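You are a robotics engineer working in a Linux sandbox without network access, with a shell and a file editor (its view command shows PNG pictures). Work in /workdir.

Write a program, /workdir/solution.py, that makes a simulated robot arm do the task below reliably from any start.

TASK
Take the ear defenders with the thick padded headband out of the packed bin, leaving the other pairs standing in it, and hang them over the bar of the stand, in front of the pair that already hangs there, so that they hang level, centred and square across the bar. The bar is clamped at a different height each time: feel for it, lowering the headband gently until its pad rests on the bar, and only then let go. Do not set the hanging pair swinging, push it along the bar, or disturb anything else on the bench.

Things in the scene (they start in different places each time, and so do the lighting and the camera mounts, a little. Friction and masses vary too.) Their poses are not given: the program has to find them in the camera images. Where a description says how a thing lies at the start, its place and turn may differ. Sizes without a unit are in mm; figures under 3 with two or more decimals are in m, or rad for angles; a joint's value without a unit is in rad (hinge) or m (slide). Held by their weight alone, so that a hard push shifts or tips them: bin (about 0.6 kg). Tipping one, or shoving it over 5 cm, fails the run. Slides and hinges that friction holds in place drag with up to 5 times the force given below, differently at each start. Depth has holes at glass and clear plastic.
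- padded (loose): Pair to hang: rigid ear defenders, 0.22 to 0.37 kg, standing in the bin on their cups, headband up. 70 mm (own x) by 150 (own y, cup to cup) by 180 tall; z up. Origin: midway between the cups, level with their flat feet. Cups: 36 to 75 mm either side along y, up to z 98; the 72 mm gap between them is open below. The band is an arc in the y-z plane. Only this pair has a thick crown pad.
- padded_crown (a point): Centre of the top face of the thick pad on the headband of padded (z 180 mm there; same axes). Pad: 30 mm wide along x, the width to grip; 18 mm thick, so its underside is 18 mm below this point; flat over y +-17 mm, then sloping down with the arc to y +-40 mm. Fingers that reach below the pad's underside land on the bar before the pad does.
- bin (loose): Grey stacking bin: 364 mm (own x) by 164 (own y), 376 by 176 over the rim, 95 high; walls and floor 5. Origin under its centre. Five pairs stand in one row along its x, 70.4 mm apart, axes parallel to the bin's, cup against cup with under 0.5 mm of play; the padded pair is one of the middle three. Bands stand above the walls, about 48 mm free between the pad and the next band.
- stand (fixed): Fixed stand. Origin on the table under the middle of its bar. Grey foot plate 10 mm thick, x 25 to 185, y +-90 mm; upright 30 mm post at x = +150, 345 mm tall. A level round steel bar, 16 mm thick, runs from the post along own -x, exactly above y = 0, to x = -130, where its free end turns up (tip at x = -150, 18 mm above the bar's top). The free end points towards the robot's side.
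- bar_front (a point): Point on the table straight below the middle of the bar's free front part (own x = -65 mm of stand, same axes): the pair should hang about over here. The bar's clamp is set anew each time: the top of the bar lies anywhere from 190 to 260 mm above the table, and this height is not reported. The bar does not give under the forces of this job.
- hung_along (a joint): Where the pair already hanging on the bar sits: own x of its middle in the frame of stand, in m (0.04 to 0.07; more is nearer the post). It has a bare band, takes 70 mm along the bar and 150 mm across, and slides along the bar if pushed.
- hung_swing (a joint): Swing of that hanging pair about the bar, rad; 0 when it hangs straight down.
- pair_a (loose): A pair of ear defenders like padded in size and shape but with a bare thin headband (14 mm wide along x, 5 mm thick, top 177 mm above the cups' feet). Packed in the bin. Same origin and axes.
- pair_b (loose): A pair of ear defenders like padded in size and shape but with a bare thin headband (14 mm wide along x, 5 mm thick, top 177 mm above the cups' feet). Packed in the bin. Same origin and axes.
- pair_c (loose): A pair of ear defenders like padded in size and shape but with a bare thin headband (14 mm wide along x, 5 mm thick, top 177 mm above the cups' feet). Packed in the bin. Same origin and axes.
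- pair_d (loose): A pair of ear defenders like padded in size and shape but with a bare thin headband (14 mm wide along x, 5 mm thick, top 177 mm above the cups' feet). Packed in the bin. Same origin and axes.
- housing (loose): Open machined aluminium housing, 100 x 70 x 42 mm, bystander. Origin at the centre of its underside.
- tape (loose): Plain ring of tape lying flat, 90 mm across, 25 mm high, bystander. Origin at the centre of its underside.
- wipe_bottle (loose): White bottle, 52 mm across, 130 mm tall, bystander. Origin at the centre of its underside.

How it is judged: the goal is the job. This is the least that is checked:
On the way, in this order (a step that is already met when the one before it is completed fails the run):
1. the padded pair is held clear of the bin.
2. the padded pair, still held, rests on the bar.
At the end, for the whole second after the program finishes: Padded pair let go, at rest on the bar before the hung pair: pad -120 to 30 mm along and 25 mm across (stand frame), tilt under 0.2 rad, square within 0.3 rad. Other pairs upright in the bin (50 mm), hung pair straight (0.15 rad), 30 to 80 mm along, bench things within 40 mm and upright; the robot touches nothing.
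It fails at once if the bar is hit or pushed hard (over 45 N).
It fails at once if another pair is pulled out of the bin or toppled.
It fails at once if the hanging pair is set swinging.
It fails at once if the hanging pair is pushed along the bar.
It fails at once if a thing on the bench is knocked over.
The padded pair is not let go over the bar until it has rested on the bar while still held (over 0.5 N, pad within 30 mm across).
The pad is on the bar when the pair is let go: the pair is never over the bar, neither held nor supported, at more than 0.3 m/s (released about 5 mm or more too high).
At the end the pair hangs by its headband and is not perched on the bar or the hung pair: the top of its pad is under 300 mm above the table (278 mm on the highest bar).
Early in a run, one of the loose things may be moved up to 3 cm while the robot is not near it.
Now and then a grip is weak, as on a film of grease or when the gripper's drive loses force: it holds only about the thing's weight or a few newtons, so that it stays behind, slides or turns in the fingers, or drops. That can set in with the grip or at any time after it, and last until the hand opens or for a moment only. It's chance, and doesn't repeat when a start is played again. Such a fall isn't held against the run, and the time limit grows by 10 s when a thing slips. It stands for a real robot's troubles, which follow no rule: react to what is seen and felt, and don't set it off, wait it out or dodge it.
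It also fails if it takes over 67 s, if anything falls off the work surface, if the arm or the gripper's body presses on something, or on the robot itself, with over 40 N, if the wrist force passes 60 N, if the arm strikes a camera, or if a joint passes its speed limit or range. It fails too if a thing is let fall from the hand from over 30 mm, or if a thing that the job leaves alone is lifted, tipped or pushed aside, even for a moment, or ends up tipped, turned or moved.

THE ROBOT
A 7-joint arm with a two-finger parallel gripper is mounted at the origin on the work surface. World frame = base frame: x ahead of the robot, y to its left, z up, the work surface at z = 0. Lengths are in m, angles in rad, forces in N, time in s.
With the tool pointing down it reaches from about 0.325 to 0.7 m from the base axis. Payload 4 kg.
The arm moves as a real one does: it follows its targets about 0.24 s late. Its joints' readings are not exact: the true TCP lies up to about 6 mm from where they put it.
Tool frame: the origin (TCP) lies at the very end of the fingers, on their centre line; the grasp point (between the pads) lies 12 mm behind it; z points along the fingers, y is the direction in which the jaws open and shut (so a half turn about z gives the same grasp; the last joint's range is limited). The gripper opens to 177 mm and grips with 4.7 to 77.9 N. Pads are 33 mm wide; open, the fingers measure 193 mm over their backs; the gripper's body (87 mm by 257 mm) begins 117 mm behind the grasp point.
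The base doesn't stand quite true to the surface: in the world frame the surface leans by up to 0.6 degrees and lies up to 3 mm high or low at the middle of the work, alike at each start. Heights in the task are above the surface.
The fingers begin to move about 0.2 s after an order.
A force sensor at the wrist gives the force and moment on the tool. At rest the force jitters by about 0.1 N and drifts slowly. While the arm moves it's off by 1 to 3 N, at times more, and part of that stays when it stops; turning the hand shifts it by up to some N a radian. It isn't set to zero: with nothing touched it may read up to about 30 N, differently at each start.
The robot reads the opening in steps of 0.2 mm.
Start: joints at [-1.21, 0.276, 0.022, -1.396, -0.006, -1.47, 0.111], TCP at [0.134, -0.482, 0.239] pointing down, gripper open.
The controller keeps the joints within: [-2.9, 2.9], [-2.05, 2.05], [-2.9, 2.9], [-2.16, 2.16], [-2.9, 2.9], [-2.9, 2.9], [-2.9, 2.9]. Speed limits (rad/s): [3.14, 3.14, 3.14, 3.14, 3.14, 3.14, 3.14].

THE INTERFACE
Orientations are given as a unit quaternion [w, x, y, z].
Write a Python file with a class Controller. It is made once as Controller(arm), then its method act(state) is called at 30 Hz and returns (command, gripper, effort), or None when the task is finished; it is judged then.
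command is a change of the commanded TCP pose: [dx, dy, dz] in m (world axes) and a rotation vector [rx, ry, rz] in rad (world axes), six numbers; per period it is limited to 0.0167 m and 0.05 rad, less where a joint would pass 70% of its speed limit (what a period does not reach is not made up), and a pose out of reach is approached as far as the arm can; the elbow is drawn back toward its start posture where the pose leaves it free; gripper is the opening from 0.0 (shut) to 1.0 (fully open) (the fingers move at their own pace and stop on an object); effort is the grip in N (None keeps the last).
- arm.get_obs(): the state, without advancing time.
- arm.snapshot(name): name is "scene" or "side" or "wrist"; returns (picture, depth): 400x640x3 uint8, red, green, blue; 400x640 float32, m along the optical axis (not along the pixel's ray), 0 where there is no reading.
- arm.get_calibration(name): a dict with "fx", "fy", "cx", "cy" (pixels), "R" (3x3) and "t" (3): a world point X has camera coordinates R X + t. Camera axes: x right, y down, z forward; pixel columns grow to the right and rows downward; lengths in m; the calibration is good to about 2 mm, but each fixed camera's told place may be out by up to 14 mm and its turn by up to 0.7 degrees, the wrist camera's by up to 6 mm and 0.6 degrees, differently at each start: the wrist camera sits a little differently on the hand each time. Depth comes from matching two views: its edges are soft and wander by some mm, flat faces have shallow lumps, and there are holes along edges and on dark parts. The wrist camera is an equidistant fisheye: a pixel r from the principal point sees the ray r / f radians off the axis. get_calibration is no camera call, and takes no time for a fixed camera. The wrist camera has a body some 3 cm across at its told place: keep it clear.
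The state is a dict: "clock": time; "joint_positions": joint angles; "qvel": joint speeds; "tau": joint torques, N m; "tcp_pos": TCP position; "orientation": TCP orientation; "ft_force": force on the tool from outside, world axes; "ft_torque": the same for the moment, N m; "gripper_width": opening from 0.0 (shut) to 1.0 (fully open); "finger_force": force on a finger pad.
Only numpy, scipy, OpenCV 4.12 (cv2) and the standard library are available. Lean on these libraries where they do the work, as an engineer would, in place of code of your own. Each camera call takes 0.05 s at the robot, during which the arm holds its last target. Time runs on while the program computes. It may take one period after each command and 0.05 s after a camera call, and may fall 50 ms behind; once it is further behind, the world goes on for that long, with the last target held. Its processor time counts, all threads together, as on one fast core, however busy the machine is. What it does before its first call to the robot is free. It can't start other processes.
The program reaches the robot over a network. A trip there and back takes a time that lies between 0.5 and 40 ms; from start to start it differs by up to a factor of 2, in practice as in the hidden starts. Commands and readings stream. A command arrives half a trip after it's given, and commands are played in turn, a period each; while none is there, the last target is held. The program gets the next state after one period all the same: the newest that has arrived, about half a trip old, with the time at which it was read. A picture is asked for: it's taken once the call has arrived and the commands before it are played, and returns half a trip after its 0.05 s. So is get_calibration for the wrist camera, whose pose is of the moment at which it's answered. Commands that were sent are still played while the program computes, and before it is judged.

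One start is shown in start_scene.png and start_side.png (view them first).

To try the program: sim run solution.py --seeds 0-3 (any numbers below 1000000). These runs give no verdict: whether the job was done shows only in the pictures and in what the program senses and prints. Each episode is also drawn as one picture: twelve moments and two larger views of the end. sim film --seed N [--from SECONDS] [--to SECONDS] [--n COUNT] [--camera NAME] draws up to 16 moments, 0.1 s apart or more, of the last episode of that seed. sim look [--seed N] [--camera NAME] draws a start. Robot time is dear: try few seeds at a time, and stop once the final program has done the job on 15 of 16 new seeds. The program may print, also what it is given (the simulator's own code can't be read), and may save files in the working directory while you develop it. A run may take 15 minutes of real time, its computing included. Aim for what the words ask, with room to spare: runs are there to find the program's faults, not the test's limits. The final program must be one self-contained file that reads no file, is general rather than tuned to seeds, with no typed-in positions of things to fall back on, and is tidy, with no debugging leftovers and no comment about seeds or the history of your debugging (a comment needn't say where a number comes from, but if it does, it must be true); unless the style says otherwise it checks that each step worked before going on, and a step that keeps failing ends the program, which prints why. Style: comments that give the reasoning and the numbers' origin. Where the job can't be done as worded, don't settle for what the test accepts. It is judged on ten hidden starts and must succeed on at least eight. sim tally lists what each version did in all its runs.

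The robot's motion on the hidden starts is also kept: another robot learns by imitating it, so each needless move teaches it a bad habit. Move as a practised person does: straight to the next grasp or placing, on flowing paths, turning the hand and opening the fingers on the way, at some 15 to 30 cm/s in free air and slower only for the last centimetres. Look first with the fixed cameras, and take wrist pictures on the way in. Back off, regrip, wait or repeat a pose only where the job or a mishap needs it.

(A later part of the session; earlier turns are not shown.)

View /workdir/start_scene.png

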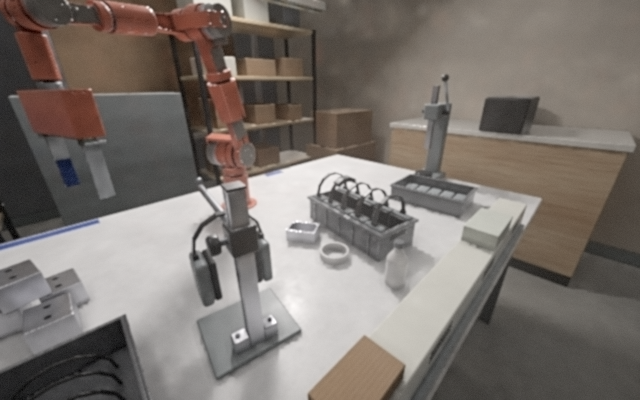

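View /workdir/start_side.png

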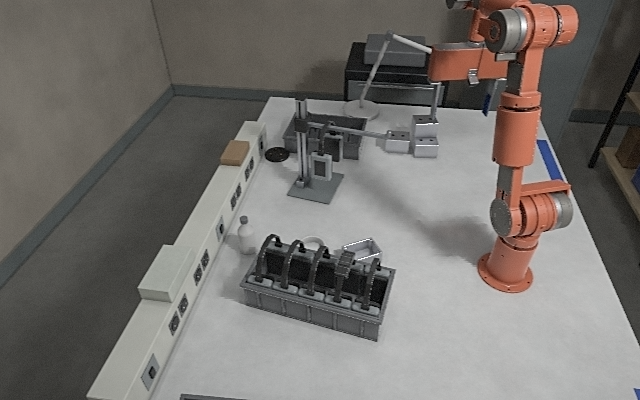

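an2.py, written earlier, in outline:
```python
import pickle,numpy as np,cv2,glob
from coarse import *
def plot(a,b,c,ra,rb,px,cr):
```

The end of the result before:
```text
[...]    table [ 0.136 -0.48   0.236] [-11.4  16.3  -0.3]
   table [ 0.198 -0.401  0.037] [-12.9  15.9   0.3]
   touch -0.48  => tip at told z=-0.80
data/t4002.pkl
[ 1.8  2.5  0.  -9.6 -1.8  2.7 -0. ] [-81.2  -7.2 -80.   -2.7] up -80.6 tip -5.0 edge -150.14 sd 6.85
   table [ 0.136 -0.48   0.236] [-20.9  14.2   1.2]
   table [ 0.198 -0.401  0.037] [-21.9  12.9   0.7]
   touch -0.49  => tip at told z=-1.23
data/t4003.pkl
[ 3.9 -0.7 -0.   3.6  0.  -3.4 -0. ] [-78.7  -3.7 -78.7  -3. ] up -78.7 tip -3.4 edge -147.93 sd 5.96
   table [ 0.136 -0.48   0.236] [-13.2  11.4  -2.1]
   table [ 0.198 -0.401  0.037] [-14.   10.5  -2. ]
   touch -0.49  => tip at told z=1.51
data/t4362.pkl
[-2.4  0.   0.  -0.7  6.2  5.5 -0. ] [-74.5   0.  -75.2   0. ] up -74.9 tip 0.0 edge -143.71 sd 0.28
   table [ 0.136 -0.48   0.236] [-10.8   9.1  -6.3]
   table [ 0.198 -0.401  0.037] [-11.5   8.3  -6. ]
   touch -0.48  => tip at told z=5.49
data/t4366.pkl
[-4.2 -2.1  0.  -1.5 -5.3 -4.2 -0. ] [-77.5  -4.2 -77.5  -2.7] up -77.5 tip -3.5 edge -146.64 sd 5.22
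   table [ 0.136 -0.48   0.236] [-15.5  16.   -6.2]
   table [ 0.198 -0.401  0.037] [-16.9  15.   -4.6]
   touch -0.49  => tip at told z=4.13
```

```bash
cd /workdir; cat > an7.py <<'E'
from an2 import *
rows=[]
fs=sorted(glob.glob('data/t*'))
for f in fs+['data/e1941.pkl']:
    log,pics=pickle.load(open(f,'rb'));r=[]
    for n,(im,dep),c,a,b in ([pics[0],pics[1]] if 'e1' not in f else [pics[3],pics[5]]):
        W=((rays(c,True)*dep[...,None])-c['t'])@c['R']
        k=(abs(W[...,2])<.015)&(dep>0)&(np.hypot(W[...,0]-b['tcp_pos'][0],W[...,1]-b['tcp_pos'][1])<.3)
        A=np.dstack([W[...,:2]-b['tcp_pos'][:2],np.ones(dep.shape)]);m=k
        for tol in(.004,.002,.002):
            cf=np.linalg.lstsq(A[m],W[m][:,2],rcond=None)[0];e=W[...,2]-A@cf;m=k&(abs(e)<tol)
        print(f,(cf*1e3).round(1))
        r.append(cv2.applyColorMap(np.clip(e/.004*128+128,0,255).astype(np.uint8),cv2.COLORMAP_JET)[:280])
    rows.append(np.hstack(r))
cv2.imwrite('pics/a.png',np.vstack(rows))
E
python3 an7.py
```

View /workdir/pics/a.png

```text
data/t4001.pkl [-5.1 15.5 -0.5]
data/t4001.pkl [-6.5 15.7  0. ]
data/t4002.pkl [-11.1  14.9   1.1]
data/t4002.pkl [-12.2  14.4   0.6]
data/t4003.pkl [-16.5  10.5  -2.1]
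data/t4003.pkl [-17.3   9.4  -2.1]
data/t4362.pkl [-11.7  15.1  -5.9]
data/t4362.pkl [-12.9  14.3  -5.6]
data/t4366.pkl [-12.6  11.4  -6.5]
data/t4366.pkl [-13.6  10.7  -4.9]
data/e1941.pkl [-10.7   4.1  -4.6]
data/e1941.pkl [-9.3 11.4 -3.4]
```

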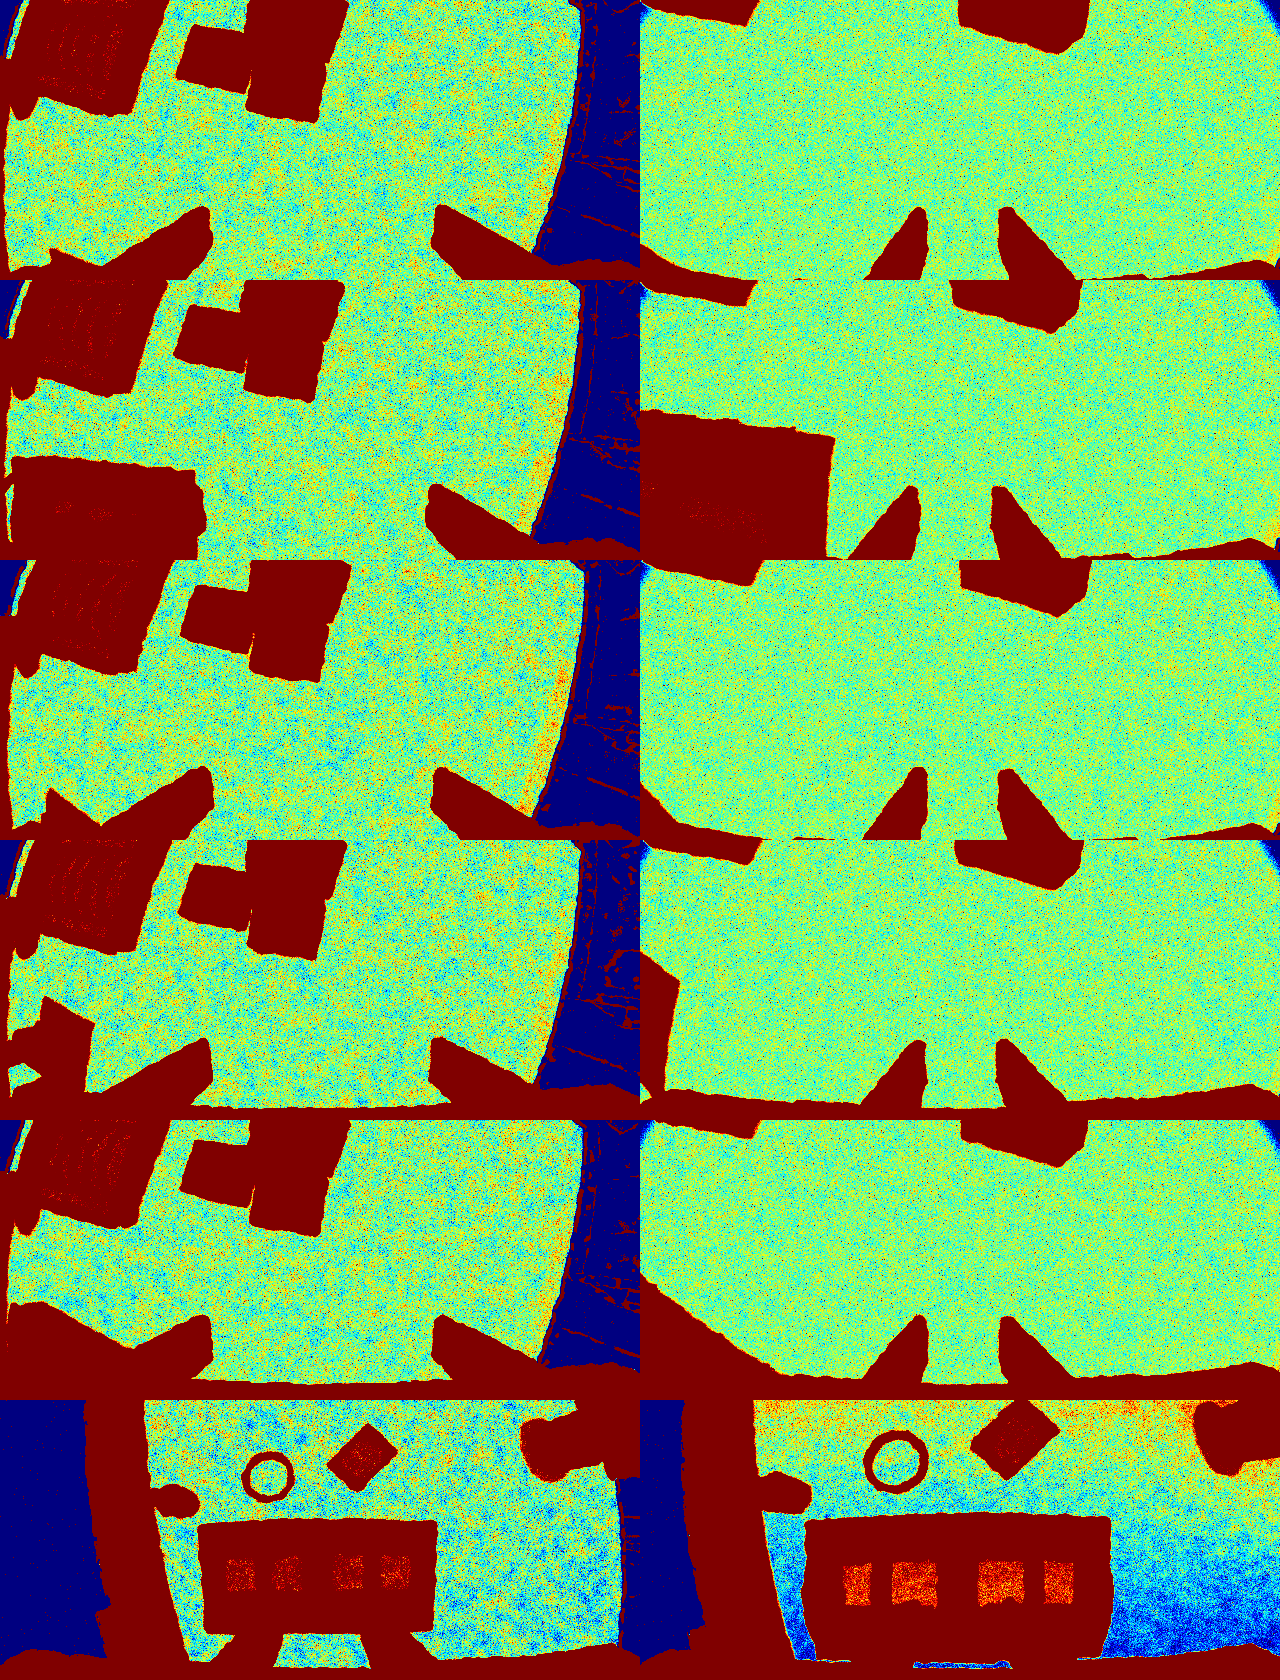

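```bash
cd /workdir; cat > an8.py <<'E'
from an2 import *
from scipy.optimize import least_squares
for f in ('e1941','e1940'):
    log,pics=pickle.load(open('data/%s.pkl'%f,'rb'))
    log=[l for l in log if l[0]['clock']<9.8]
    t=np.array([l[0]['clock'] for l in log]);C=np.array([l[1] for l in log]);P=np.array([l[0]['tcp_pos'] for l in log])
    def model(p):
        x=C[0].copy();o=[x.copy()]
        for i in range(1,len(t)):
            u=np.array([np.interp(t[i]-p[0],t,C[:,k]) for k in range(3)]);x+=(u-x)*(1-np.exp(-(t[i]-t[i-1])/p[1]));o.append(x.copy())
        return (np.array(o)+p[2:]-P)[t>1.5]
    r=least_squares(lambda p:model(p).ravel(),[.11,.15,0,0,0]);print(r.x,model(r.x).std(0),abs(model(r.x)).max(0))
    n,(im,dep),c,a,b=pics[5];T,W=toolcloud(dep,c,b)
    k=(abs(T[:,1]-np.median(T[(abs(T[:,1])<.02)&(T[:,2]<.05)&(T[:,2]>.03),1]))<.004)&(T[:,2]<.13)&(T[:,2]>.02);Q=T[k]
    def res(p):
        y=Q[:,0]-p[0];z=-Q[:,2]-p[1];y,z=y+p[2]*z,z-p[2]*y
        return (z-np.interp(abs(y),[0,p[3],p[4],p[5]],[0,0,p[6],p[7]]))[abs(Q[:,0]-.003)<.055]
    r=least_squares(res,[.003,-.04,0,.017,.042,.064,-.012,-.042],loss='cauchy',f_scale=.0005);print(r.x*1e3,np.median(abs(r.fun)))
E
python3 an8.py
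```

```text
[ 0.1806  0.1237 -0.0023 -0.0012  0.0028] [0.0008 0.0009 0.0009] [0.0027 0.0025 0.003 ]
[  3.8037 -42.135  -14.5677  16.6615  41.284   54.0564 -12.0979 -29.533 ] 0.0004655223935654705
[ 0.1876  0.1084 -0.0021 -0.0012  0.0023] [0.0006 0.0005 0.0007] [0.0024 0.0018 0.0025]
[  3.8677 -43.12    -6.2823  16.7843  40.7893  81.0959 -11.7211 -67.3902] 0.0004588415678261123
```

```bash
cd /workdir; cat > solution.py <<'E'
"""Take the padded ear defenders out of the bin and hang them on the stand's bar.

The fixed cameras give rough places for the bin and the stand. The wrist camera, whose
mount is first corrected from the hand's own image, gives the pad and the bar to about a
millimetre on the way in. The pair is lifted straight out of its slot, carried sideways
out of the row, threaded over the bar's free end and lowered until the wrist feels the
bar. It goes on from the front because the arm cannot raise the cups over a high, far bar.

Units: m, rad, N, s. Sizes of things are from the task's description unless noted.
"""
from collections import deque

import cv2
import numpy as np
from scipy.ndimage import map_coordinates
from scipy.optimize import least_squares
from scipy.spatial.transform import Rotation as Rot

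DT = 1 / 30
UP = np.array([0.0, 0.0, 1.0])

PITCH = 0.0704            # between the pairs in the bin
PAD_WIDTH = 0.030
PAD_THICK = 0.018
CROWN_HEIGHT = 0.180
# Top of the padded band against the distance from its middle, measured in wrist depth.
ARC_Y = [0.0, 0.0167, 0.041, 0.064]
ARC_Z = [0.0, 0.0, -0.012, -0.043]
BAR_RADIUS = 0.008
BAR_TIP_X, BAR_TIP_RISE = -0.150, 0.018
HANG_X = -0.065           # middle of the bar's free part

FULL_OPEN = 0.177
OPEN = 0.056              # 13 mm beside the pad, over 20 mm from the next bands
GRIP_DEPTH = 0.0145       # fingertips below the crown: 3.5 mm short of the pad's underside
GRIP_FORCE = 50.0         # the pair is rigid, and the pads have only a short bite on it
LIFT = 0.125              # the feet clear the rim after 90 mm; the rest rounds the corner
ENTRY_X = -0.200          # the cups (35 mm either side) pass 15 mm before the bar's tip
THREAD_GAP = 0.042        # pad above the bar while threading: 24 mm over the turned-up tip
FEEL_GAP = 0.004          # feeling starts this far above where the bar was seen
FEEL_SPEED = 0.005        # the arm is about 8 N/mm stiff, so its lag adds only a few N
TOUCH_FORCE = 1.5         # well over the sensor's wander at that speed (about 0.3 N)
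CRUISE = 0.26

# The arm follows its target with a dead time and a first-order lag (fitted to logged moves).
DEAD_TIME, LAG = 0.18, 0.12


class Mishap(Exception):
    """A step did not work, and may be tried again."""


class Stop(Exception):
    """The job cannot go on."""


class Frame:
    """A rigid pose: origin p and rotation r."""

    def __init__(self, p, r):
        self.p, self.r = np.array(p, float), r

    @staticmethod
    def level(p, yaw, up=UP):
        y = np.cross(up, [np.cos(yaw), np.sin(yaw), 0.0])
        y /= np.linalg.norm(y)
        return Frame(p, Rot.from_matrix(np.c_[np.cross(y, up), y, up]))

    def at(self, x=0.0, y=0.0, z=0.0):
        return self.p + self.r.apply([x, y, z])

    def local(self, points):
        return (points - self.p) @ self.r.as_matrix()

    def world(self, points):
        return points @ self.r.as_matrix().T + self.p

    def moved(self, shift=(0, 0, 0), turn=(0, 0, 0)):
        return Frame(self.at(*shift), self.r * Rot.from_rotvec(turn))

    def __mul__(self, other):
        return Frame(self.at(*other.p), self.r * other.r)

    def inv(self):
        return Frame(-self.r.inv().apply(self.p), self.r.inv())

    @property
    def up(self):
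        return self.r.apply(UP)

    @property
    def yaw(self):
        x = self.r.apply([1.0, 0.0, 0.0])
        return np.arctan2(x[1], x[0])


def tool_frame(state):
    return Frame(state["tcp_pos"], Rot.from_quat(np.roll(state["orientation"], -1)))


def wrap(angle):
    return (angle + np.pi) % (2 * np.pi) - np.pi


def reach_height(p):
    """Highest TCP over this spot, pointing down, that keeps the hand off the forearm.

    They meet at about 2.3 rad of wrist bend. With 2.2 rad, the link lengths (fitted to
    the joint readings) put the elbow 0.303 nearer the base and 0.168 above the TCP; the
    upper arm is 0.449 long and hinged 0.234 above the bench.
    """
    out = np.clip(np.hypot(p[0], p[1]) - 0.303, 0.0, 0.44)
    return 0.234 - 0.168 + np.sqrt(0.449 ** 2 - out ** 2)


# ---------------------------------------------------------------- seeing

def pixel_rays(cal, fisheye=False):
    """Each pixel's ray, scaled to a depth of one."""
    v, u = np.mgrid[:400, :640]
    x, y = (u - cal["cx"]) / cal["fx"], (v - cal["cy"]) / cal["fy"]
    if fisheye:
        angle = np.hypot(x, y) + 1e-9
        stretch = np.tan(np.minimum(angle, 1.4)) / angle
        x, y = x * stretch, y * stretch
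    return np.dstack([x, y, np.ones_like(x)])


def fit_bench(points):
    """Coefficients (a, b, c) of the bench's plane z = a x + b y + c."""
    low = points[np.abs(points[:, 2]) < 0.05]
    if len(low) < 500:
        raise Mishap("the bench is not in view")
    low = low[::len(low) // 4000 + 1]
    rows = np.c_[low[:, :2], np.ones(len(low))]
    plane = np.array([0.0, 0.0, np.median(low[:, 2])])
    for tolerance in (0.02, 0.008, 0.004, 0.003):
        near = np.abs(rows @ plane - low[:, 2]) < tolerance
        plane = np.linalg.lstsq(rows[near], low[near, 2], rcond=None)[0]
    return plane


def levelled(points, plane):
    """The points with z as height above the bench."""
    return np.c_[points[:, :2], points[:, 2] - points[:, :2] @ plane[:2] - plane[2]]


def match_plan(points, layers, yaws, low, high, cell=0.006, radius=0.215):
    """Best (score, frame) of a plan-view template with its origin between low and high.

    Each layer is (z from, z to, weight(x, y)): every cell that has points in that slice
    of heights scores the weight at its place in the template.
    """
    n = int(radius / cell)
    corner = np.asarray(low) - (n + 0.5) * cell
    size = np.ceil((np.asarray(high) - low) / cell).astype(int) + 2 * n + 1
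    span = np.c_[corner, corner + size * cell]
    plans = []
    for z0, z1, _ in layers:
        xy = points[(points[:, 2] > z0) & (points[:, 2] < z1), :2]
        plans.append((np.histogramdd(xy, size, span)[0] > 0).astype(np.float32))
    gx, gy = np.mgrid[-n:n + 1, -n:n + 1] * cell
    best = (-np.inf, None, None)
    for yaw in yaws:
        x, y = np.cos(yaw) * gx + np.sin(yaw) * gy, np.cos(yaw) * gy - np.sin(yaw) * gx
        score = sum(cv2.matchTemplate(plan, layer[2](x, y).astype(np.float32), cv2.TM_CCORR)
                    for plan, layer in zip(plans, layers))
        if score.max() > best[0]:
            best = (score.max(), np.unravel_index(score.argmax(), score.shape), yaw)
    return best[0], Frame.level(np.r_[low + np.array(best[1]) * cell, 0.0], best[2])


def bands_weight(x, y):
    off = np.abs(x - np.clip(np.round(x / PITCH), -2, 2) * PITCH)
    return ((np.abs(x) < 0.2) & (np.abs(y) < 0.05)) * (1.0 * (off < 0.013) - (off > 0.022))


def rim_weight(x, y):
    outside = np.maximum(np.abs(x) - 0.188, np.abs(y) - 0.088)
    return np.select([outside > 0.03, outside > 0.005, outside > -0.02], [0.0, -0.5, 0.5])


def post_weight(x, y):
    return 3.0 * ((np.abs(x - 0.15) < 0.022) & (np.abs(y) < 0.022))


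def bar_weight(x, y):
    on = (x > BAR_TIP_X) & (x < 0.12) & (np.abs(y) < 0.011)
    beside = (x > BAR_TIP_X - 0.03) & (x < 0.0) & (np.abs(y) < 0.04)
    return np.where(on, 1.0, -0.5 * beside)


BIN_LAYERS = [(0.150, 0.195, bands_weight), (0.075, 0.105, rim_weight)]
STAND_LAYERS = [(0.300, 0.355, post_weight), (0.170, 0.280, bar_weight)]


def slot_cover(points, box):
    """Area of band seen over each of the three middle slots; the pad is twice as wide."""
    x, y, z = box.local(points).T
    top = (z > 0.16) & (z < 0.195) & (np.abs(y) < 0.04)
    cells = np.histogram2d(x[top], y[top], (72, 20), [[-0.108, 0.108], [-0.04, 0.04]])[0] > 0
    return cells.reshape(3, -1).sum(axis=1)


def agree(matches):
    """Mean frame of those cameras' matches that lie near the best-scoring one."""
    best = max(matches, key=lambda m: m[0])[1]
    near = [f for _, f in matches
            if np.linalg.norm(f.p - best.p) < 0.05 and abs(f.yaw - best.yaw) < 0.2]
    return Frame.level(np.mean([f.p for f in near], axis=0), np.mean([f.yaw for f in near]))


def fit_crown(points, guess, roll_spread):
    """The frame of the pad's crown near a guess (x across the pad, z up).

    The arc's profile gives y, z and the roll about x; the middle line of the points that
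    lie on it gives x and the yaw. roll_spread is how far the guess's roll may be out.
    """
    near = guess.local(points)
    near = points[(np.abs(near[:, 0]) < 0.04) & (np.abs(near[:, 1]) < 0.08) & (np.abs(near[:, 2]) < 0.06)]

    def gap(q, y, z):
        y, z = y - q[0], z - q[1]
        return z - q[2] * y - np.interp(np.abs(y + q[2] * z), ARC_Y, ARC_Z)

    crown = guess
    for tolerance in (0.012, 0.004, 0.002):
        x, y, z = crown.local(near).T
        core = (np.abs(x) < 0.010) & (np.abs(y) < 0.05) & (np.abs(gap((0, 0, 0), y, z)) < tolerance)
        if core.sum() < 150:
            raise Mishap("the pad is not where it was expected")
        yc, zc = y[core][::2], z[core][::2]
        rolled = (guess.r.inv() * crown.r).as_rotvec()[0]
        # Neighbouring pixels share their errors, so the prior is weighted up against them.
        q = least_squares(lambda q: np.r_[gap(q, yc, zc) / 0.001, 3 * (rolled + q[2]) / roll_spread],
                          np.zeros(3), loss="soft_l1", x_scale=[0.001, 0.001, 0.01], max_nfev=8).x
        on = (np.abs(x) < 0.028) & (np.abs(y - q[0]) < 0.038) & (np.abs(gap(q, y, z)) < 0.002)
        if on.sum() < 150:
            raise Mishap("the pad's arc does not fit")
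        slope, middle = np.polyfit(y[on] - q[0], x[on], 1)
        crown = crown.moved((middle, q[0], q[1]), (q[2], 0.0, -slope))
    if np.ptp(np.percentile(x[on] - slope * y[on], [5, 95])) < 0.018:
        raise Mishap("the band in view is not the padded one")
    return crown


def fit_rim_yaw(points, box, side):
    """Yaw of the bin's long outer edge on one side, which the packed pairs share."""
    x, y, z = box.local(points).T
    rim = (np.abs(z - 0.094) < 0.005) & (side * y > 0.07) & (side * y < 0.11)
    edge = []
    for x0 in np.arange(-0.17, 0.17, 0.02):
        part = rim & (x > x0) & (x < x0 + 0.02)
        if part.sum() > 10:
            edge.append((x0, side * np.percentile(side * y[part], 95)))
    if len(edge) < 8:
        return None
    dx, dy = cv2.fitLine(np.float32(edge) * 1000, cv2.DIST_HUBER, 0, 0.01, 0.001)[:2, 0]
    return box.yaw + np.arctan(dy / dx)


def fit_bar(points, guess):
    """The stand's frame near a guess, with its origin raised to the top of the bar."""
    x, y, z = guess.local(points).T
    keep = (x > -0.2) & (x < 0.14) & (np.abs(y) < 0.06) & (np.abs(z) < 0.045)
    points, x, y, z = points[keep], x[keep], y[keep], z[keep]
    free = (x > -0.11) & (x < 0.01)
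    if free.sum() < 80:
        raise Mishap("the bar is not in view")
    top = np.percentile(z[free], 85)
    bar = guess.moved((0.0, np.median(y[free & (z > top - 0.005)]), top))
    for half_width, far_part in ((0.016, False), (0.012, True), (0.010, True)):
        x, y, z = bar.local(points).T
        # The hanging pair's band hides the bar somewhere between x = 30 and 80 mm.
        bare = (x > -0.115) & (x < 0.015) | far_part & (x > 0.09) & (x < 0.115)
        on = bare & (np.abs(y) < half_width) & (z > -0.006) & (z < 0.004)
        if on.sum() < 60:
            raise Mishap("the bar is not in view")
        xs, ys, zs = x[on], y[on], z[on] + BAR_RADIUS
        q = least_squares(lambda q: np.r_[(np.hypot(ys - q[0] - q[2] * xs, zs - q[1]) - BAR_RADIUS) / 0.001,
                                          q[2] / 0.05],
                          np.zeros(3), loss="soft_l1", x_scale=[0.001, 0.001, 0.01], max_nfev=10).x
        bar = bar.moved((0.0, q[0], q[1]), (0.0, 0.0, q[2]))
    x, y, z = bar.local(points).T
    tip = (x < -0.1) & (np.abs(y) < 0.01) & (z > 0.008) & (z < 0.025)
    if tip.sum() > 30:
        # The ball of the tip shows about a bar's radius beyond its nominal place.
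        bar = bar.moved((np.percentile(x[tip], 3) + BAR_RADIUS - BAR_TIP_X, 0.0, 0.0))
    return bar


class WristCamera:
    """Turns wrist depth into points in the tool frame.

    The told mount is up to 6 mm out, more than the grip's depth allows. The camera sees
    the hand, though, so the mount is fitted to it: the finger pads' faces, the side of
    the body and that side's lower edge.
    """
    FINGER_X = 0.0165                       # half a pad's width
    BODY_X, BODY_EDGE_Z = 0.0268, -0.149    # measured against the fingers and a touch on the bench

    def __init__(self, picture, depth, cal, state):
        told = tool_frame(state).inv() * Frame(-cal["R"].T @ cal["t"], Rot.from_matrix(cal["R"].T))
        self.rays = pixel_rays(cal, fisheye=True)
        self.mount = told
        seen = (self.rays * depth[..., None])[(depth > 0.055) & (depth < 0.25)]
        edge = self.body_edge(picture)
        half_open = state["gripper_width"] * FULL_OPEN / 2

        def mount(q):
            return Frame(told.p + q[:3], Rot.from_rotvec(q[3:]) * told.r)

        def misfit(q):
            m = mount(q)
            rays = m.r.apply(edge)
            edge_z = m.p[2] + rays[:, 2] * (self.BODY_X - m.p[0]) / rays[:, 0]
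            return np.r_[(np.abs(m.world(pads)[:, 1]) - half_open) / 0.002,
                         (m.world(fronts)[:, 0] - self.FINGER_X) / 0.002,
                         (m.world(body)[:, 0] - self.BODY_X) / 0.002,
                         (edge_z - self.BODY_EDGE_Z) / 0.001, q[:3] / 0.004, q[3:] / 0.003]

        q = np.zeros(6)
        for tolerance in (0.009, 0.003, 0.0015):
            x, y, z = self.mount.world(seen).T
            y = np.abs(y)
            pads = seen[(np.abs(y - half_open) < tolerance) & (np.abs(x) < 0.008) & (np.abs(z + 0.04) < 0.024)][::4]
            fronts = seen[(np.abs(x - self.FINGER_X) < tolerance) & (np.abs(y - half_open - 0.006) < 0.002)
                          & (np.abs(z + 0.08) < 0.05)][::4]
            body = seen[(np.abs(x - self.BODY_X) < tolerance) & (y < 0.075) & (np.abs(z + 0.166) < 0.008)][::40]
            q = least_squares(misfit, q, loss="soft_l1", x_scale=0.001, max_nfev=10).x
            self.mount = mount(q)
        if len(pads) < 50 or np.abs(q[:3]).max() > 0.01:
            raise Stop("the hand does not look as it should in the wrist camera")

    def body_edge(self, picture):
        """Rays along the edge where the orange body begins, low in the picture."""
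        first_row, columns = 225, np.arange(200, 441, 4)
        colour = picture[first_row:330].astype(np.float32) + 8
        red = cv2.GaussianBlur(np.maximum(np.log(colour[..., 0] / colour[..., 1]), 0), (0, 0), 1.2)
        rise = np.diff(red[:, columns], axis=0)
        rows = rise[1:-1].argmax(axis=0) + 1
        a, b, c = (rise[rows + k, np.arange(len(columns))] for k in (-1, 0, 1))
        rows = first_row + rows + 0.5 + np.clip(0.5 * (a - c) / (a - 2 * b + c - 1e-9), -1, 1)
        good = np.abs(rows - np.median(rows)) < 8
        return np.stack([map_coordinates(self.rays[..., k], [rows[good], columns[good]], order=1)
                         for k in range(3)], axis=1)

    def points(self, depth):
        """What is seen beyond the hand's body, without the fingers' upper parts."""
        depth = depth[:300]
        ok = (depth > 0.15) & (depth < 0.75)
        return self.mount.world(self.rays[:300][ok] * depth[ok, None])


# ---------------------------------------------------------------- moving

class Drive:
    """Turns an aim that moves along straight legs into smooth commands for the arm.

    A bell-shaped running mean of the aim rounds the corners and eases starts and stops.
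    The arm settles 2 to 3 mm and 0.4 degrees off its target, so that error is estimated
    against a model of its lag, whenever it moves slowly and freely, and is taken off.
    """
    WEIGHTS = np.hanning(15)[1:-1] / np.hanning(15).sum()

    def __init__(self, state):
        start = tool_frame(state)
        self.base = start.r
        self.aim = np.r_[start.p, 0.0, 0.0, 0.0]      # position, tilt about x and y, yaw
        self.recent = deque([self.aim] * len(self.WEIGHTS), maxlen=len(self.WEIGHTS))
        self.sent = deque([(state["clock"], self.aim)], maxlen=20)
        self.model, self.clock = self.aim.copy(), state["clock"]
        self.error = np.zeros(6)
        self.free = True

    def rotation(self, pose):
        return Rot.from_rotvec([pose[3], pose[4], 0.0]) * Rot.from_rotvec(pose[5] * UP) * self.base

    def pose(self, frame, near=None):
        """A frame as six numbers, with the yaw counted on from that of a pose near it."""
        turn = frame.r * self.base.inv()
        tilt = Rot.align_vectors([turn.apply(UP)], [UP])[0]
        yaw = (self.aim if near is None else near)[5]
        return np.r_[frame.p, tilt.as_rotvec()[:2], yaw + wrap((tilt.inv() * turn).as_rotvec()[2] - yaw)]

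    def halt(self, back=0.0):
        """Drop what remains of the motion: aim where the arm is, or `back` seconds earlier."""
        pace = (self.recent[-1] - self.recent[-2]) / DT
        self.aim = self.model + self.error - back * pace
        self.recent.extend([self.aim] * len(self.WEIGHTS))

    def command(self, state):
        times, poses = map(np.array, zip(*self.sent))
        elapsed, self.clock = state["clock"] - self.clock, state["clock"]
        due = np.array([np.interp(self.clock - DEAD_TIME, times, column) for column in poses.T])
        step = (due - self.model) * (1 - np.exp(-elapsed / LAG))
        self.model = self.model + step
        if self.free and elapsed > 0:
            speed = (np.linalg.norm(step[:3]) + 0.2 * np.linalg.norm(step[3:])) / elapsed
            gain = min(elapsed, 0.1) / 0.25 / (1 + (speed / 0.06) ** 2)
            self.error += gain * (self.pose(tool_frame(state), self.model) - self.model - self.error)
        self.recent.append(self.aim)
        last, pose = poses[-1], self.WEIGHTS @ np.array(self.recent) - self.error
        # Stay inside the limits per period, since what is cut off there is not made up.
        excess = max(1.0, np.linalg.norm(pose[:3] - last[:3]) / 0.016, np.linalg.norm(pose[3:] - last[3:]) / 0.048)
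        pose = last + (pose - last) / excess
        self.sent.append((self.clock, pose))
        return np.r_[pose[:3] - last[:3], (self.rotation(pose) * self.rotation(last).inv()).as_rotvec()]


# The hand's frame in the crown's, for either way round of the jaws.
GRIPS = [Frame((0, 0, -GRIP_DEPTH), Rot.from_matrix([[0, s, 0], [s, 0, 0], [0, 0, -1]])) for s in (1, -1)]


class Controller:
    ATTEMPTS = 4

    def __init__(self, arm):
        self.arm = arm
        self.state = self.drive = self.camera = None
        self.forces = deque(maxlen=12)
        self.opening, self.effort = FULL_OPEN, GRIP_FORCE
        self.holding = False
        self.box = self.bar = None        # the bin on the bench; the stand at the bar's top
        self.up = UP                      # the bench's normal
        self.steps = self.job()

    def act(self, state):
        self.state = state
        self.forces.append(state["ft_force"])
        try:
            next(self.steps)
        except StopIteration:
            return None
        except Stop as why:
            print("stopped:", why)
            return None
        return self.drive.command(self.state), self.opening / FULL_OPEN, self.effort

    # ---- senses

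    @property
    def hand(self):
        return tool_frame(self.state)

    @property
    def width(self):
        return self.state["gripper_width"] * FULL_OPEN

    def force(self, samples=2):
        return np.mean(list(self.forces)[-samples:], axis=0)

    def look(self):
        """A wrist picture as world points, and the hand's pose when it was taken."""
        before = tool_frame(self.state)
        _, depth = self.arm.snapshot("wrist")
        self.state = self.arm.get_obs()
        after = self.hand
        hand = Frame((before.p + after.p) / 2, Rot.concatenate([before.r, after.r]).mean())
        return hand.world(self.camera.points(depth)), hand

    def bench_view(self, name):
        """What a fixed camera sees on the bench, with z as height above it."""
        _, depth = self.arm.snapshot(name)
        cal = self.arm.get_calibration(name)
        ok = (depth > 0) & (depth < 2.0)
        points = (pixel_rays(cal)[ok] * depth[ok, None] - cal["t"]) @ cal["R"]
        radius = np.hypot(points[:, 0], points[:, 1])
        points = points[(radius > 0.2) & (radius < 0.9) & (points[:, 0] > 0.1)]
        points = levelled(points, fit_bench(points))
        on_hand = (np.linalg.norm(points[:, :2] - self.hand.p[:2], axis=1) < 0.15) \
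            & (points[:, 2] > self.hand.p[2] - 0.03)
        return points[(points[:, 2] > 0.05) & ~on_hand]

    # ---- moves

    def tick(self):
        yield
        if self.holding and self.width < PAD_WIDTH - 0.004:
            self.holding = False
            raise Mishap("the pair slipped out of the fingers")

    def wait(self, seconds, until=lambda: False):
        for _ in range(round(seconds / DT)):
            if until():
                return True
            yield from self.tick()
        return until()

    def move(self, goal, speed, until=lambda: False):
        """Run the aim straight to a frame. The arm trails it, so legs flow into each other."""
        start, end = self.drive.aim, self.drive.pose(goal)
        end[2] = min(end[2], reach_height(end))
        seconds = max(np.linalg.norm(end[:3] - start[:3]) / speed, np.linalg.norm(end[3:] - start[3:]) / 1.0)
        count = max(1, round(seconds / DT))
        for i in range(1, count + 1):
            self.drive.aim = start + (end - start) * i / count
            yield from self.tick()
            if until():
                return True
        return False

    def near(self, point, distance):
        return lambda: np.linalg.norm(self.hand.p - point) < distance

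    def way_round(self, options):
        """Of two hand poses half a turn apart: the nearer one that the last joint can reach."""
        def cost(pose):
            turn = self.drive.pose(pose)[5] - self.drive.pose(self.hand)[5]
            swing = np.arctan2(pose.p[1], pose.p[0]) - np.arctan2(self.hand.p[1], self.hand.p[0])
            return abs(turn) + 20 * max(0.0, abs(self.state["joint_positions"][6] + swing - turn) - 2.8)
        return int(np.argmin([cost(pose) for pose in options]))

    # ---- the job

    def job(self):
        crown = self.survey()
        yield from self.approach(crown)
        crown, grip = yield from self.sight_in_bin(crown)
        yield from self.grasp(crown, grip)
        yield from self.lift_out(crown, grip)
        held = yield from self.carry(crown, grip.inv())
        held = yield from self.thread(held)
        yield from self.set_down(held)
        yield from self.release()

    def survey(self):
        """Find the stand and the bin with the fixed cameras; returns the crown's rough frame."""
        self.camera = WristCamera(*self.arm.snapshot("wrist"), self.arm.get_calibration("wrist"), self.arm.get_obs())
        views = [self.bench_view(name) for name in ("scene", "side")]
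        # Both lie within the arm's reach, with their long axes roughly towards the robot.
        area = np.array([0.3, -0.5]), np.array([0.72, 0.5])
        yaws = np.radians(np.arange(-36, 37, 4))
        boxes = [match_plan(view, BIN_LAYERS, yaws, *area) for view in views]
        stands = [match_plan(view, STAND_LAYERS, yaws, *area) for view in views]
        if max(m[0] for m in boxes) < 150 or max(m[0] for m in stands) < 80:
            raise Stop("the fixed cameras do not show the bin and the stand")
        self.box, stand = agree(boxes), agree(stands)
        tops = []
        for view, (_, seen) in zip(views, stands):
            x, y, z = seen.local(view).T
            bar = (x > -0.12) & (x < 0.0) & (np.abs(y) < 0.012) & (z > 0.17) & (z < 0.28)
            if bar.sum() > 10:
                tops.append(np.percentile(z[bar], 90))
        if not tops:
            raise Stop("the fixed cameras do not show the bar")
        # Soft depth edges make so thin a thing look low, so the higher reading is the better.
        self.bar = stand.moved((0, 0, max(tops)))
        slot = np.argmax(sum(slot_cover(view, box) for view, (_, box) in zip(views, boxes))) - 1
        self.state = self.arm.get_obs()
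        self.drive = Drive(self.state)
        return self.box.moved((slot * PITCH, 0, CROWN_HEIGHT + 0.005))

    def approach(self, crown):
        """From the start to above the pad, over the bar if that lies in the way."""
        self.opening = OPEN
        grip = GRIPS[self.way_round([crown * g for g in GRIPS])]
        above = crown.moved((0, 0, 0.10)) * grip
        start, end = self.bar.local(np.array([self.hand.p, above.p]))
        if start[1] * end[1] < 0:
            share = start[1] / (start[1] - end[1])
            over = start + share * (end - start)
            if over[0] > BAR_TIP_X - 0.07 and over[2] < BAR_TIP_RISE + 0.05:
                over[2] = BAR_TIP_RISE + 0.05
                pose = self.drive.aim + share * (self.drive.pose(above) - self.drive.aim)
                yield from self.move(Frame(self.bar.at(*over), self.drive.rotation(pose)), CRUISE)
        yield from self.move(above, CRUISE)
        yield from self.move(crown.moved((0, 0, 0.06)) * grip, 0.08)

    def sight_in_bin(self, crown):
        """Find the padded slot afresh (the bin may have been moved) and close in on it."""
        points, hand = self.look()
        x, y, _ = self.box.local(points).T
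        plane = fit_bench(points[((np.abs(x) > 0.22) | (np.abs(y) > 0.12)) & (np.hypot(x, y) < 0.4)])
        self.up = np.r_[-plane[:2], 1.0] / np.linalg.norm(np.r_[plane[:2], 1.0])
        flat = levelled(points[(np.abs(x) < 0.28) & (np.abs(y) < 0.18)], plane)
        score, box = match_plan(flat, BIN_LAYERS, self.box.yaw + np.radians(np.arange(-9, 10, 3)),
                                self.box.p[:2] - 0.06, self.box.p[:2] + 0.06)
        if score < 150:
            raise Stop("the wrist camera does not show the bin")
        slot = np.argmax(slot_cover(flat, box)) - 1
        self.box = Frame.level(np.r_[box.p[:2], box.p[:2] @ plane[:2] + plane[2]], box.yaw, self.up)
        crown = self.crown_in_bin(points, hand, self.box.moved((slot * PITCH, 0, CROWN_HEIGHT + 0.005)))
        grip = GRIPS[self.way_round([crown * g for g in GRIPS])]
        ready = crown.moved((0, 0, GRIP_DEPTH + 0.015)) * grip
        yield from self.move(ready, 0.08)
        yield from self.wait(1.0, self.near(ready.p, 0.012))
        return self.crown_in_bin(*self.look(), crown), grip

    def crown_in_bin(self, points, hand, guess):
        crown = fit_crown(points, guess, roll_spread=0.005)
        camera = self.box.local(hand.at(*self.camera.mount.p))
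        yaw = fit_rim_yaw(points, self.box, np.sign(camera[1]))
        return Frame.level(crown.p, crown.yaw if yaw is None else yaw, self.up)

    def grasp(self, crown, grip):
        """Straddle the pad and close on it, lightly at first so as not to jolt the row."""
        goal = crown * grip
        self.effort = 10.0
        yield from self.move(goal, 0.05)
        yield from self.wait(1.0, self.near(goal.p, 0.005))
        self.opening = PAD_WIDTH + 0.008
        if not (yield from self.wait(1.0, self.near(goal.p, 0.002))):
            raise Mishap("the fingers did not get down beside the pad")
        while self.opening > PAD_WIDTH - 0.006:
            self.opening -= 0.04 * DT
            yield from self.tick()
        self.drive.free = False
        self.opening, self.effort = 0.0, GRIP_FORCE
        firm = yield from self.wait(0.8, lambda: self.state["finger_force"] > 0.7 * GRIP_FORCE)
        if not firm or abs(self.width - PAD_WIDTH) > 0.004:
            raise Mishap("the fingers have no firm hold on the pad")
        self.holding = True

    def lift_out(self, crown, grip):
        """Straight up out of the slot, then sideways between the neighbours' bands."""
        yield from self.move(crown.moved((0, 0, 0.012)) * grip, 0.04)
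        yield from self.move(crown.moved((0, 0, LIFT)) * grip, 0.12)
        self.drive.free = True
        side = np.sign(crown.local(self.bar.p)[1])
        yield from self.move(crown.moved((0, side * 0.15, LIFT + 0.008)) * grip, 0.2)

    def over_bar(self, held, x, y, gap):
        """The hand's pose that puts the pad's underside `gap` above the bar, square to it."""
        return self.bar.moved((x, y, gap + PAD_THICK)) * held.inv()

    def carry(self, crown, held):
        """Round the bar's free end. `held` is the crown's frame in the hand."""
        self.bar = Frame.level(self.bar.p, self.bar.yaw, self.up)
        ways = [held, held.moved(turn=(0, 0, np.pi))]
        held = ways[self.way_round([self.over_bar(h, ENTRY_X, 0, THREAD_GAP) for h in ways])]
        x, y, z = self.bar.local(self.drive.aim[:3])
        side = np.sign(y)
        # The two pairs are 150 mm across: pass the hanging one with 40 mm between them.
        if x > -0.05 and np.interp(-0.05, [ENTRY_X, x], [0.09, abs(y)]) < 0.19:
            yield from self.move(self.over_bar(held, -0.05, side * 0.19, THREAD_GAP), CRUISE)
        yield from self.move(self.over_bar(held, ENTRY_X, side * 0.09, THREAD_GAP), CRUISE)
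        yield from self.move(self.over_bar(held, ENTRY_X, 0, THREAD_GAP), 0.13)
        yield from self.wait(1.0, lambda: abs(self.bar.local(self.hand.p)[1]) < 0.035)
        return held

    def sight_bar(self, held):
        """One picture for both the bar and the pad in the fingers; returns the latter."""
        points, hand = self.look()
        x, y, _ = hand.local(points).T
        self.bar = fit_bar(points[(np.abs(y) > 0.03) | (np.abs(x) > 0.1)], self.bar)
        seen = held.inv() * hand.inv() * fit_crown(points[np.abs(y) < 0.012], hand * held, roll_spread=0.05)
        # The jaws fix everything but sliding and turning in their own plane.
        return held.moved((0, seen.p[1], seen.p[2]), (seen.r.as_rotvec()[0], 0, 0))

    def thread(self, held):
        """In over the turned-up tip and along the bar, then down to just above it."""
        held = self.sight_bar(held)
        yield from self.move(self.over_bar(held, HANG_X - 0.02, 0, THREAD_GAP), 0.15)
        yield from self.move(self.over_bar(held, HANG_X, 0, 0.018), 0.07)
        yield from self.wait(1.0, lambda: self.bar.local(self.hand.p)[0] > HANG_X - 0.006)
        return self.sight_bar(held)

    def set_down(self, held):
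        """Feel for the bar, and leave the pad resting on it with about the pair's weight."""
        start = self.over_bar(held, HANG_X, 0, FEEL_GAP)
        yield from self.move(start, 0.04)
        unloaded = self.force(12)[2]
        touched = yield from self.move(self.over_bar(held, HANG_X, 0, -0.012), FEEL_SPEED,
                                       until=lambda: self.force()[2] - unloaded > TOUCH_FORCE)
        if not touched:
            raise Mishap("the bar was not felt")
        self.drive.free = False
        self.drive.halt()
        yield from self.wait(0.5)

    def release(self):
        self.holding = False
        self.opening = PAD_WIDTH
        while self.opening < OPEN:
            self.opening += 0.06 * DT
            yield from self.tick()
        yield from self.wait(1.0, lambda: self.width > PAD_WIDTH + 0.012)
        self.drive.free = True
        clear = Frame(self.drive.aim[:3] + 0.06 * self.up, self.drive.rotation(self.drive.aim))
        yield from self.move(clear, 0.12)
        yield from self.wait(1.0, self.near(clear.p, 0.005))
E
cat > dev_tail.py <<'E'

import pickle as _pk, os as _os, traceback as _tb, time as _time
_Base=Controller
class _Arm:
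    def __init__(s,a,o): s.a,s.o=a,o
    def get_obs(s): return s.a.get_obs()
    def get_calibration(s,n):
        c=s.a.get_calibration(n); s.o.cals[n]=c; return c
    def snapshot(s,n):
        a=s.o.state; im=s.a.snapshot(n); s.o.pics.append((n,im,a,s.a.get_obs(),s.o.phase())); return im
class Controller(_Base):
    def __init__(s,arm):
        s.pics=[];s.cals={};s.log=[];s.notes=[]
        super().__init__(_Arm(arm,s))
    def phase(s):
        import sys
        g=s.steps;o=[]
        if g.gi_running:
            f=sys._getframe()
            while f: o.insert(0,f.f_code.co_name); f=f.f_back
            o=o[o.index('job'):-2]
        else:
          while g is not None and hasattr(g,'gi_code'): o.append(g.gi_code.co_name); g=g.gi_yieldfrom
        return '/'.join(x for x in o[1:] if x not in('tick',))
    def crown_in_bin(s,*a):
        c=super().crown_in_bin(*a); print('%.2f crown'%s.state['clock'],(c.p*1e3).round(1),'yaw %.1f'%(c.yaw*1e3),'hand',(a[1].p*1e3).round(),'guess',(c.local(a[2].p)*1e3).round(),(s.up*1e3).round()); return c
    def sight_bar(s,h,*a):
        b=s.bar;h=super().sight_bar(h,*a); print('%.2f bar'%s.state['clock'],'d',(b.local(s.bar.at(HANG_X))*1e3+[65,0,0]).round(1),'dyaw %.1f'%((s.bar.yaw-b.yaw)*1e3),'held',(h.p*1e3).round(1),'roll %.3f'%h.up[0],'hand',(s.bar.local(s.hand.p)*1e3).round()); return h
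    def act(s,st):
        try: r=super().act(st)
        except Exception: print(_tb.format_exc()); r=None
        if r is None:
            if s.bar is not None and s.camera is not None:
              try:
                for _ in range(3):
                    p,h=s.look(); c=fit_crown(p,s.bar.moved((HANG_X,0,PAD_THICK)),.1); d=s.bar.inv()*c
                    print('END',(d.p*1e3).round(1),d.r.as_rotvec().round(3))
              except Exception as e: print('END?',e)
            n=_os.getpid();print('log',n)
            fr=lambda f:None if f is None else (f.p,f.r.as_quat())
            _pk.dump(dict(log=s.log,pics=s.pics,cals=s.cals,bar=fr(s.bar),box=fr(s.box)),open('/workdir/data/r%d.pkl'%n,'wb'))
        else: s.log.append((st,s.phase(),s.drive.aim.copy(),s.drive.error.copy(),r[1],r[2]))
        return r
E
cat > off.py <<'E'
import pickle,glob,time,numpy as np
from solution import *
np.set_printoptions(precision=1,suppress=True,linewidth=200)
class A:
    def __init__(s,d):s.d=d
    def snapshot(s,n):return s.d[n][0]
    def get_calibration(s,n):return s.d[n][1]
    def get_obs(s):return s.d['obs']
for f in sorted(glob.glob('data/g*')):
    d=pickle.load(open(f,'rb'));c=Controller(A(d));c.state=d['obs'];t=time.time();cr=c.survey()
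    print(cr.p*1e3,c.bar.p*1e3,round(c.bar.yaw,2),c.camera.mount.p*1e3,c.camera.mount.r.as_matrix()[[2,1,0],[0,1,1]]*1e3,round(time.time()-t,2))
for f in('e1941','e1940'):
    log,pics=pickle.load(open('data/%s.pkl'%f,'rb'));d={p[0]:(p[1],p[2]) for p in pics[:3]};d['obs']=pics[0][4]
    c=Controller(A(d));c.state=d['obs'];cr=c.survey();box=c.box;print(cr.p*1e3,c.bar.p*1e3)
    for p in pics[3:6]:
        c.arm.d={'wrist':(p[1],p[2]),'obs':p[4]};c.state=p[4];c.box=box
        o=c.crown_in_bin
        def cb(*a):
            r=Controller.crown_in_bin(c,*a);print(r.p*1e3,r.yaw*1e3,fit_crown(a[0],a[2],.005).yaw*1e3,c.up*1e3);return r
        c.crown_in_bin=cb;t=time.time();next(c.sight_in_bin(cr));print(time.time()-t)
    for p in pics[6:]:
        h=tool_frame(p[4]);P=h.world(c.camera.points(p[1][1]));x,y,z=h.local(P).T
        b=fit_bar(P[abs(y)>.03],Frame.level(c.bar.p,c.bar.yaw,c.up));print('bar',b.p*1e3,b.yaw*1e3)
E
python3 off.py
```

```text
[504. 328. 185.] [ 513. -110.  202.] -0.17 [  70.4   -3.8 -225. ] [   1.8    4.  -981.4] 1.38
[ 520.4 -308.   185. ] [462.  136.  211.2] -0.14 [  65.7   -3.6 -222.5] [  -2.5   -1.1 -982.1] 1.25
[ 413.7 -320.2  185. ] [510.  184.  222.5] -0.07 [  68.1    0.9 -223. ] [  -4.1   -4.  -981.5] 1.07
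[399.1 309.6 185. ] [ 465.  -131.   235.9] 0.1 [  69.3   -4.8 -223.1] [  -3.6   -4.5 -981.6] 0.8
[ 451.8 -225.1  185. ] [576.  256.  236.1] -0.21 [  62.    -4.8 -226.8] [  -1.6    3.3 -981.4] 1.91
[552. 193. 185.] [ 534.  -287.   225.4] -0.1 [  64.2   -2.9 -229. ] [  -1.7   -5.6 -981.9] 1.16
[552. 193. 185.] [ 528.  -284.   224.8]
[557.1 187.1 184.9] -170.90520831437863 -179.34028871210703 [ 12.    2.6 999.9]
0.17114806175231934
[556.9 187.3 184.9] -171.49007507370047 -167.01955937413604 [ 12.1   2.7 999.9]
0.17847871780395508
[557.  187.6 184.8] -169.26294113442714 -175.46700952295407 [ 12.2   2.6 999.9]
0.23531889915466309
bar [ 535.2 -280.5  222.9] -141.47840004727883
bar [ 536.5 -279.7  223.3] -125.2759544651608
[ 454.8 -225.1  185. ] [579.  256.  235.7]
[ 446.9 -222.2  181.2] -90.80384650761386 -81.79774529879202 [ 16.   -3.2 999.9]
0.13961076736450195
[ 447.4 -222.3  181.9] -91.01074251354375 -78.64350599608245 [ 16.   -3.5 999.9]
0.15182995796203613
[ 447.6 -221.9  182.1] -91.51077052190678 -101.17621332824883 [ 16.2  -3.1 999.9]
0.22571349143981934
bar [587.7 251.6 236.6] -190.0519130678402
bar [588.7 252.1 237.8] -190.25730816624895
```

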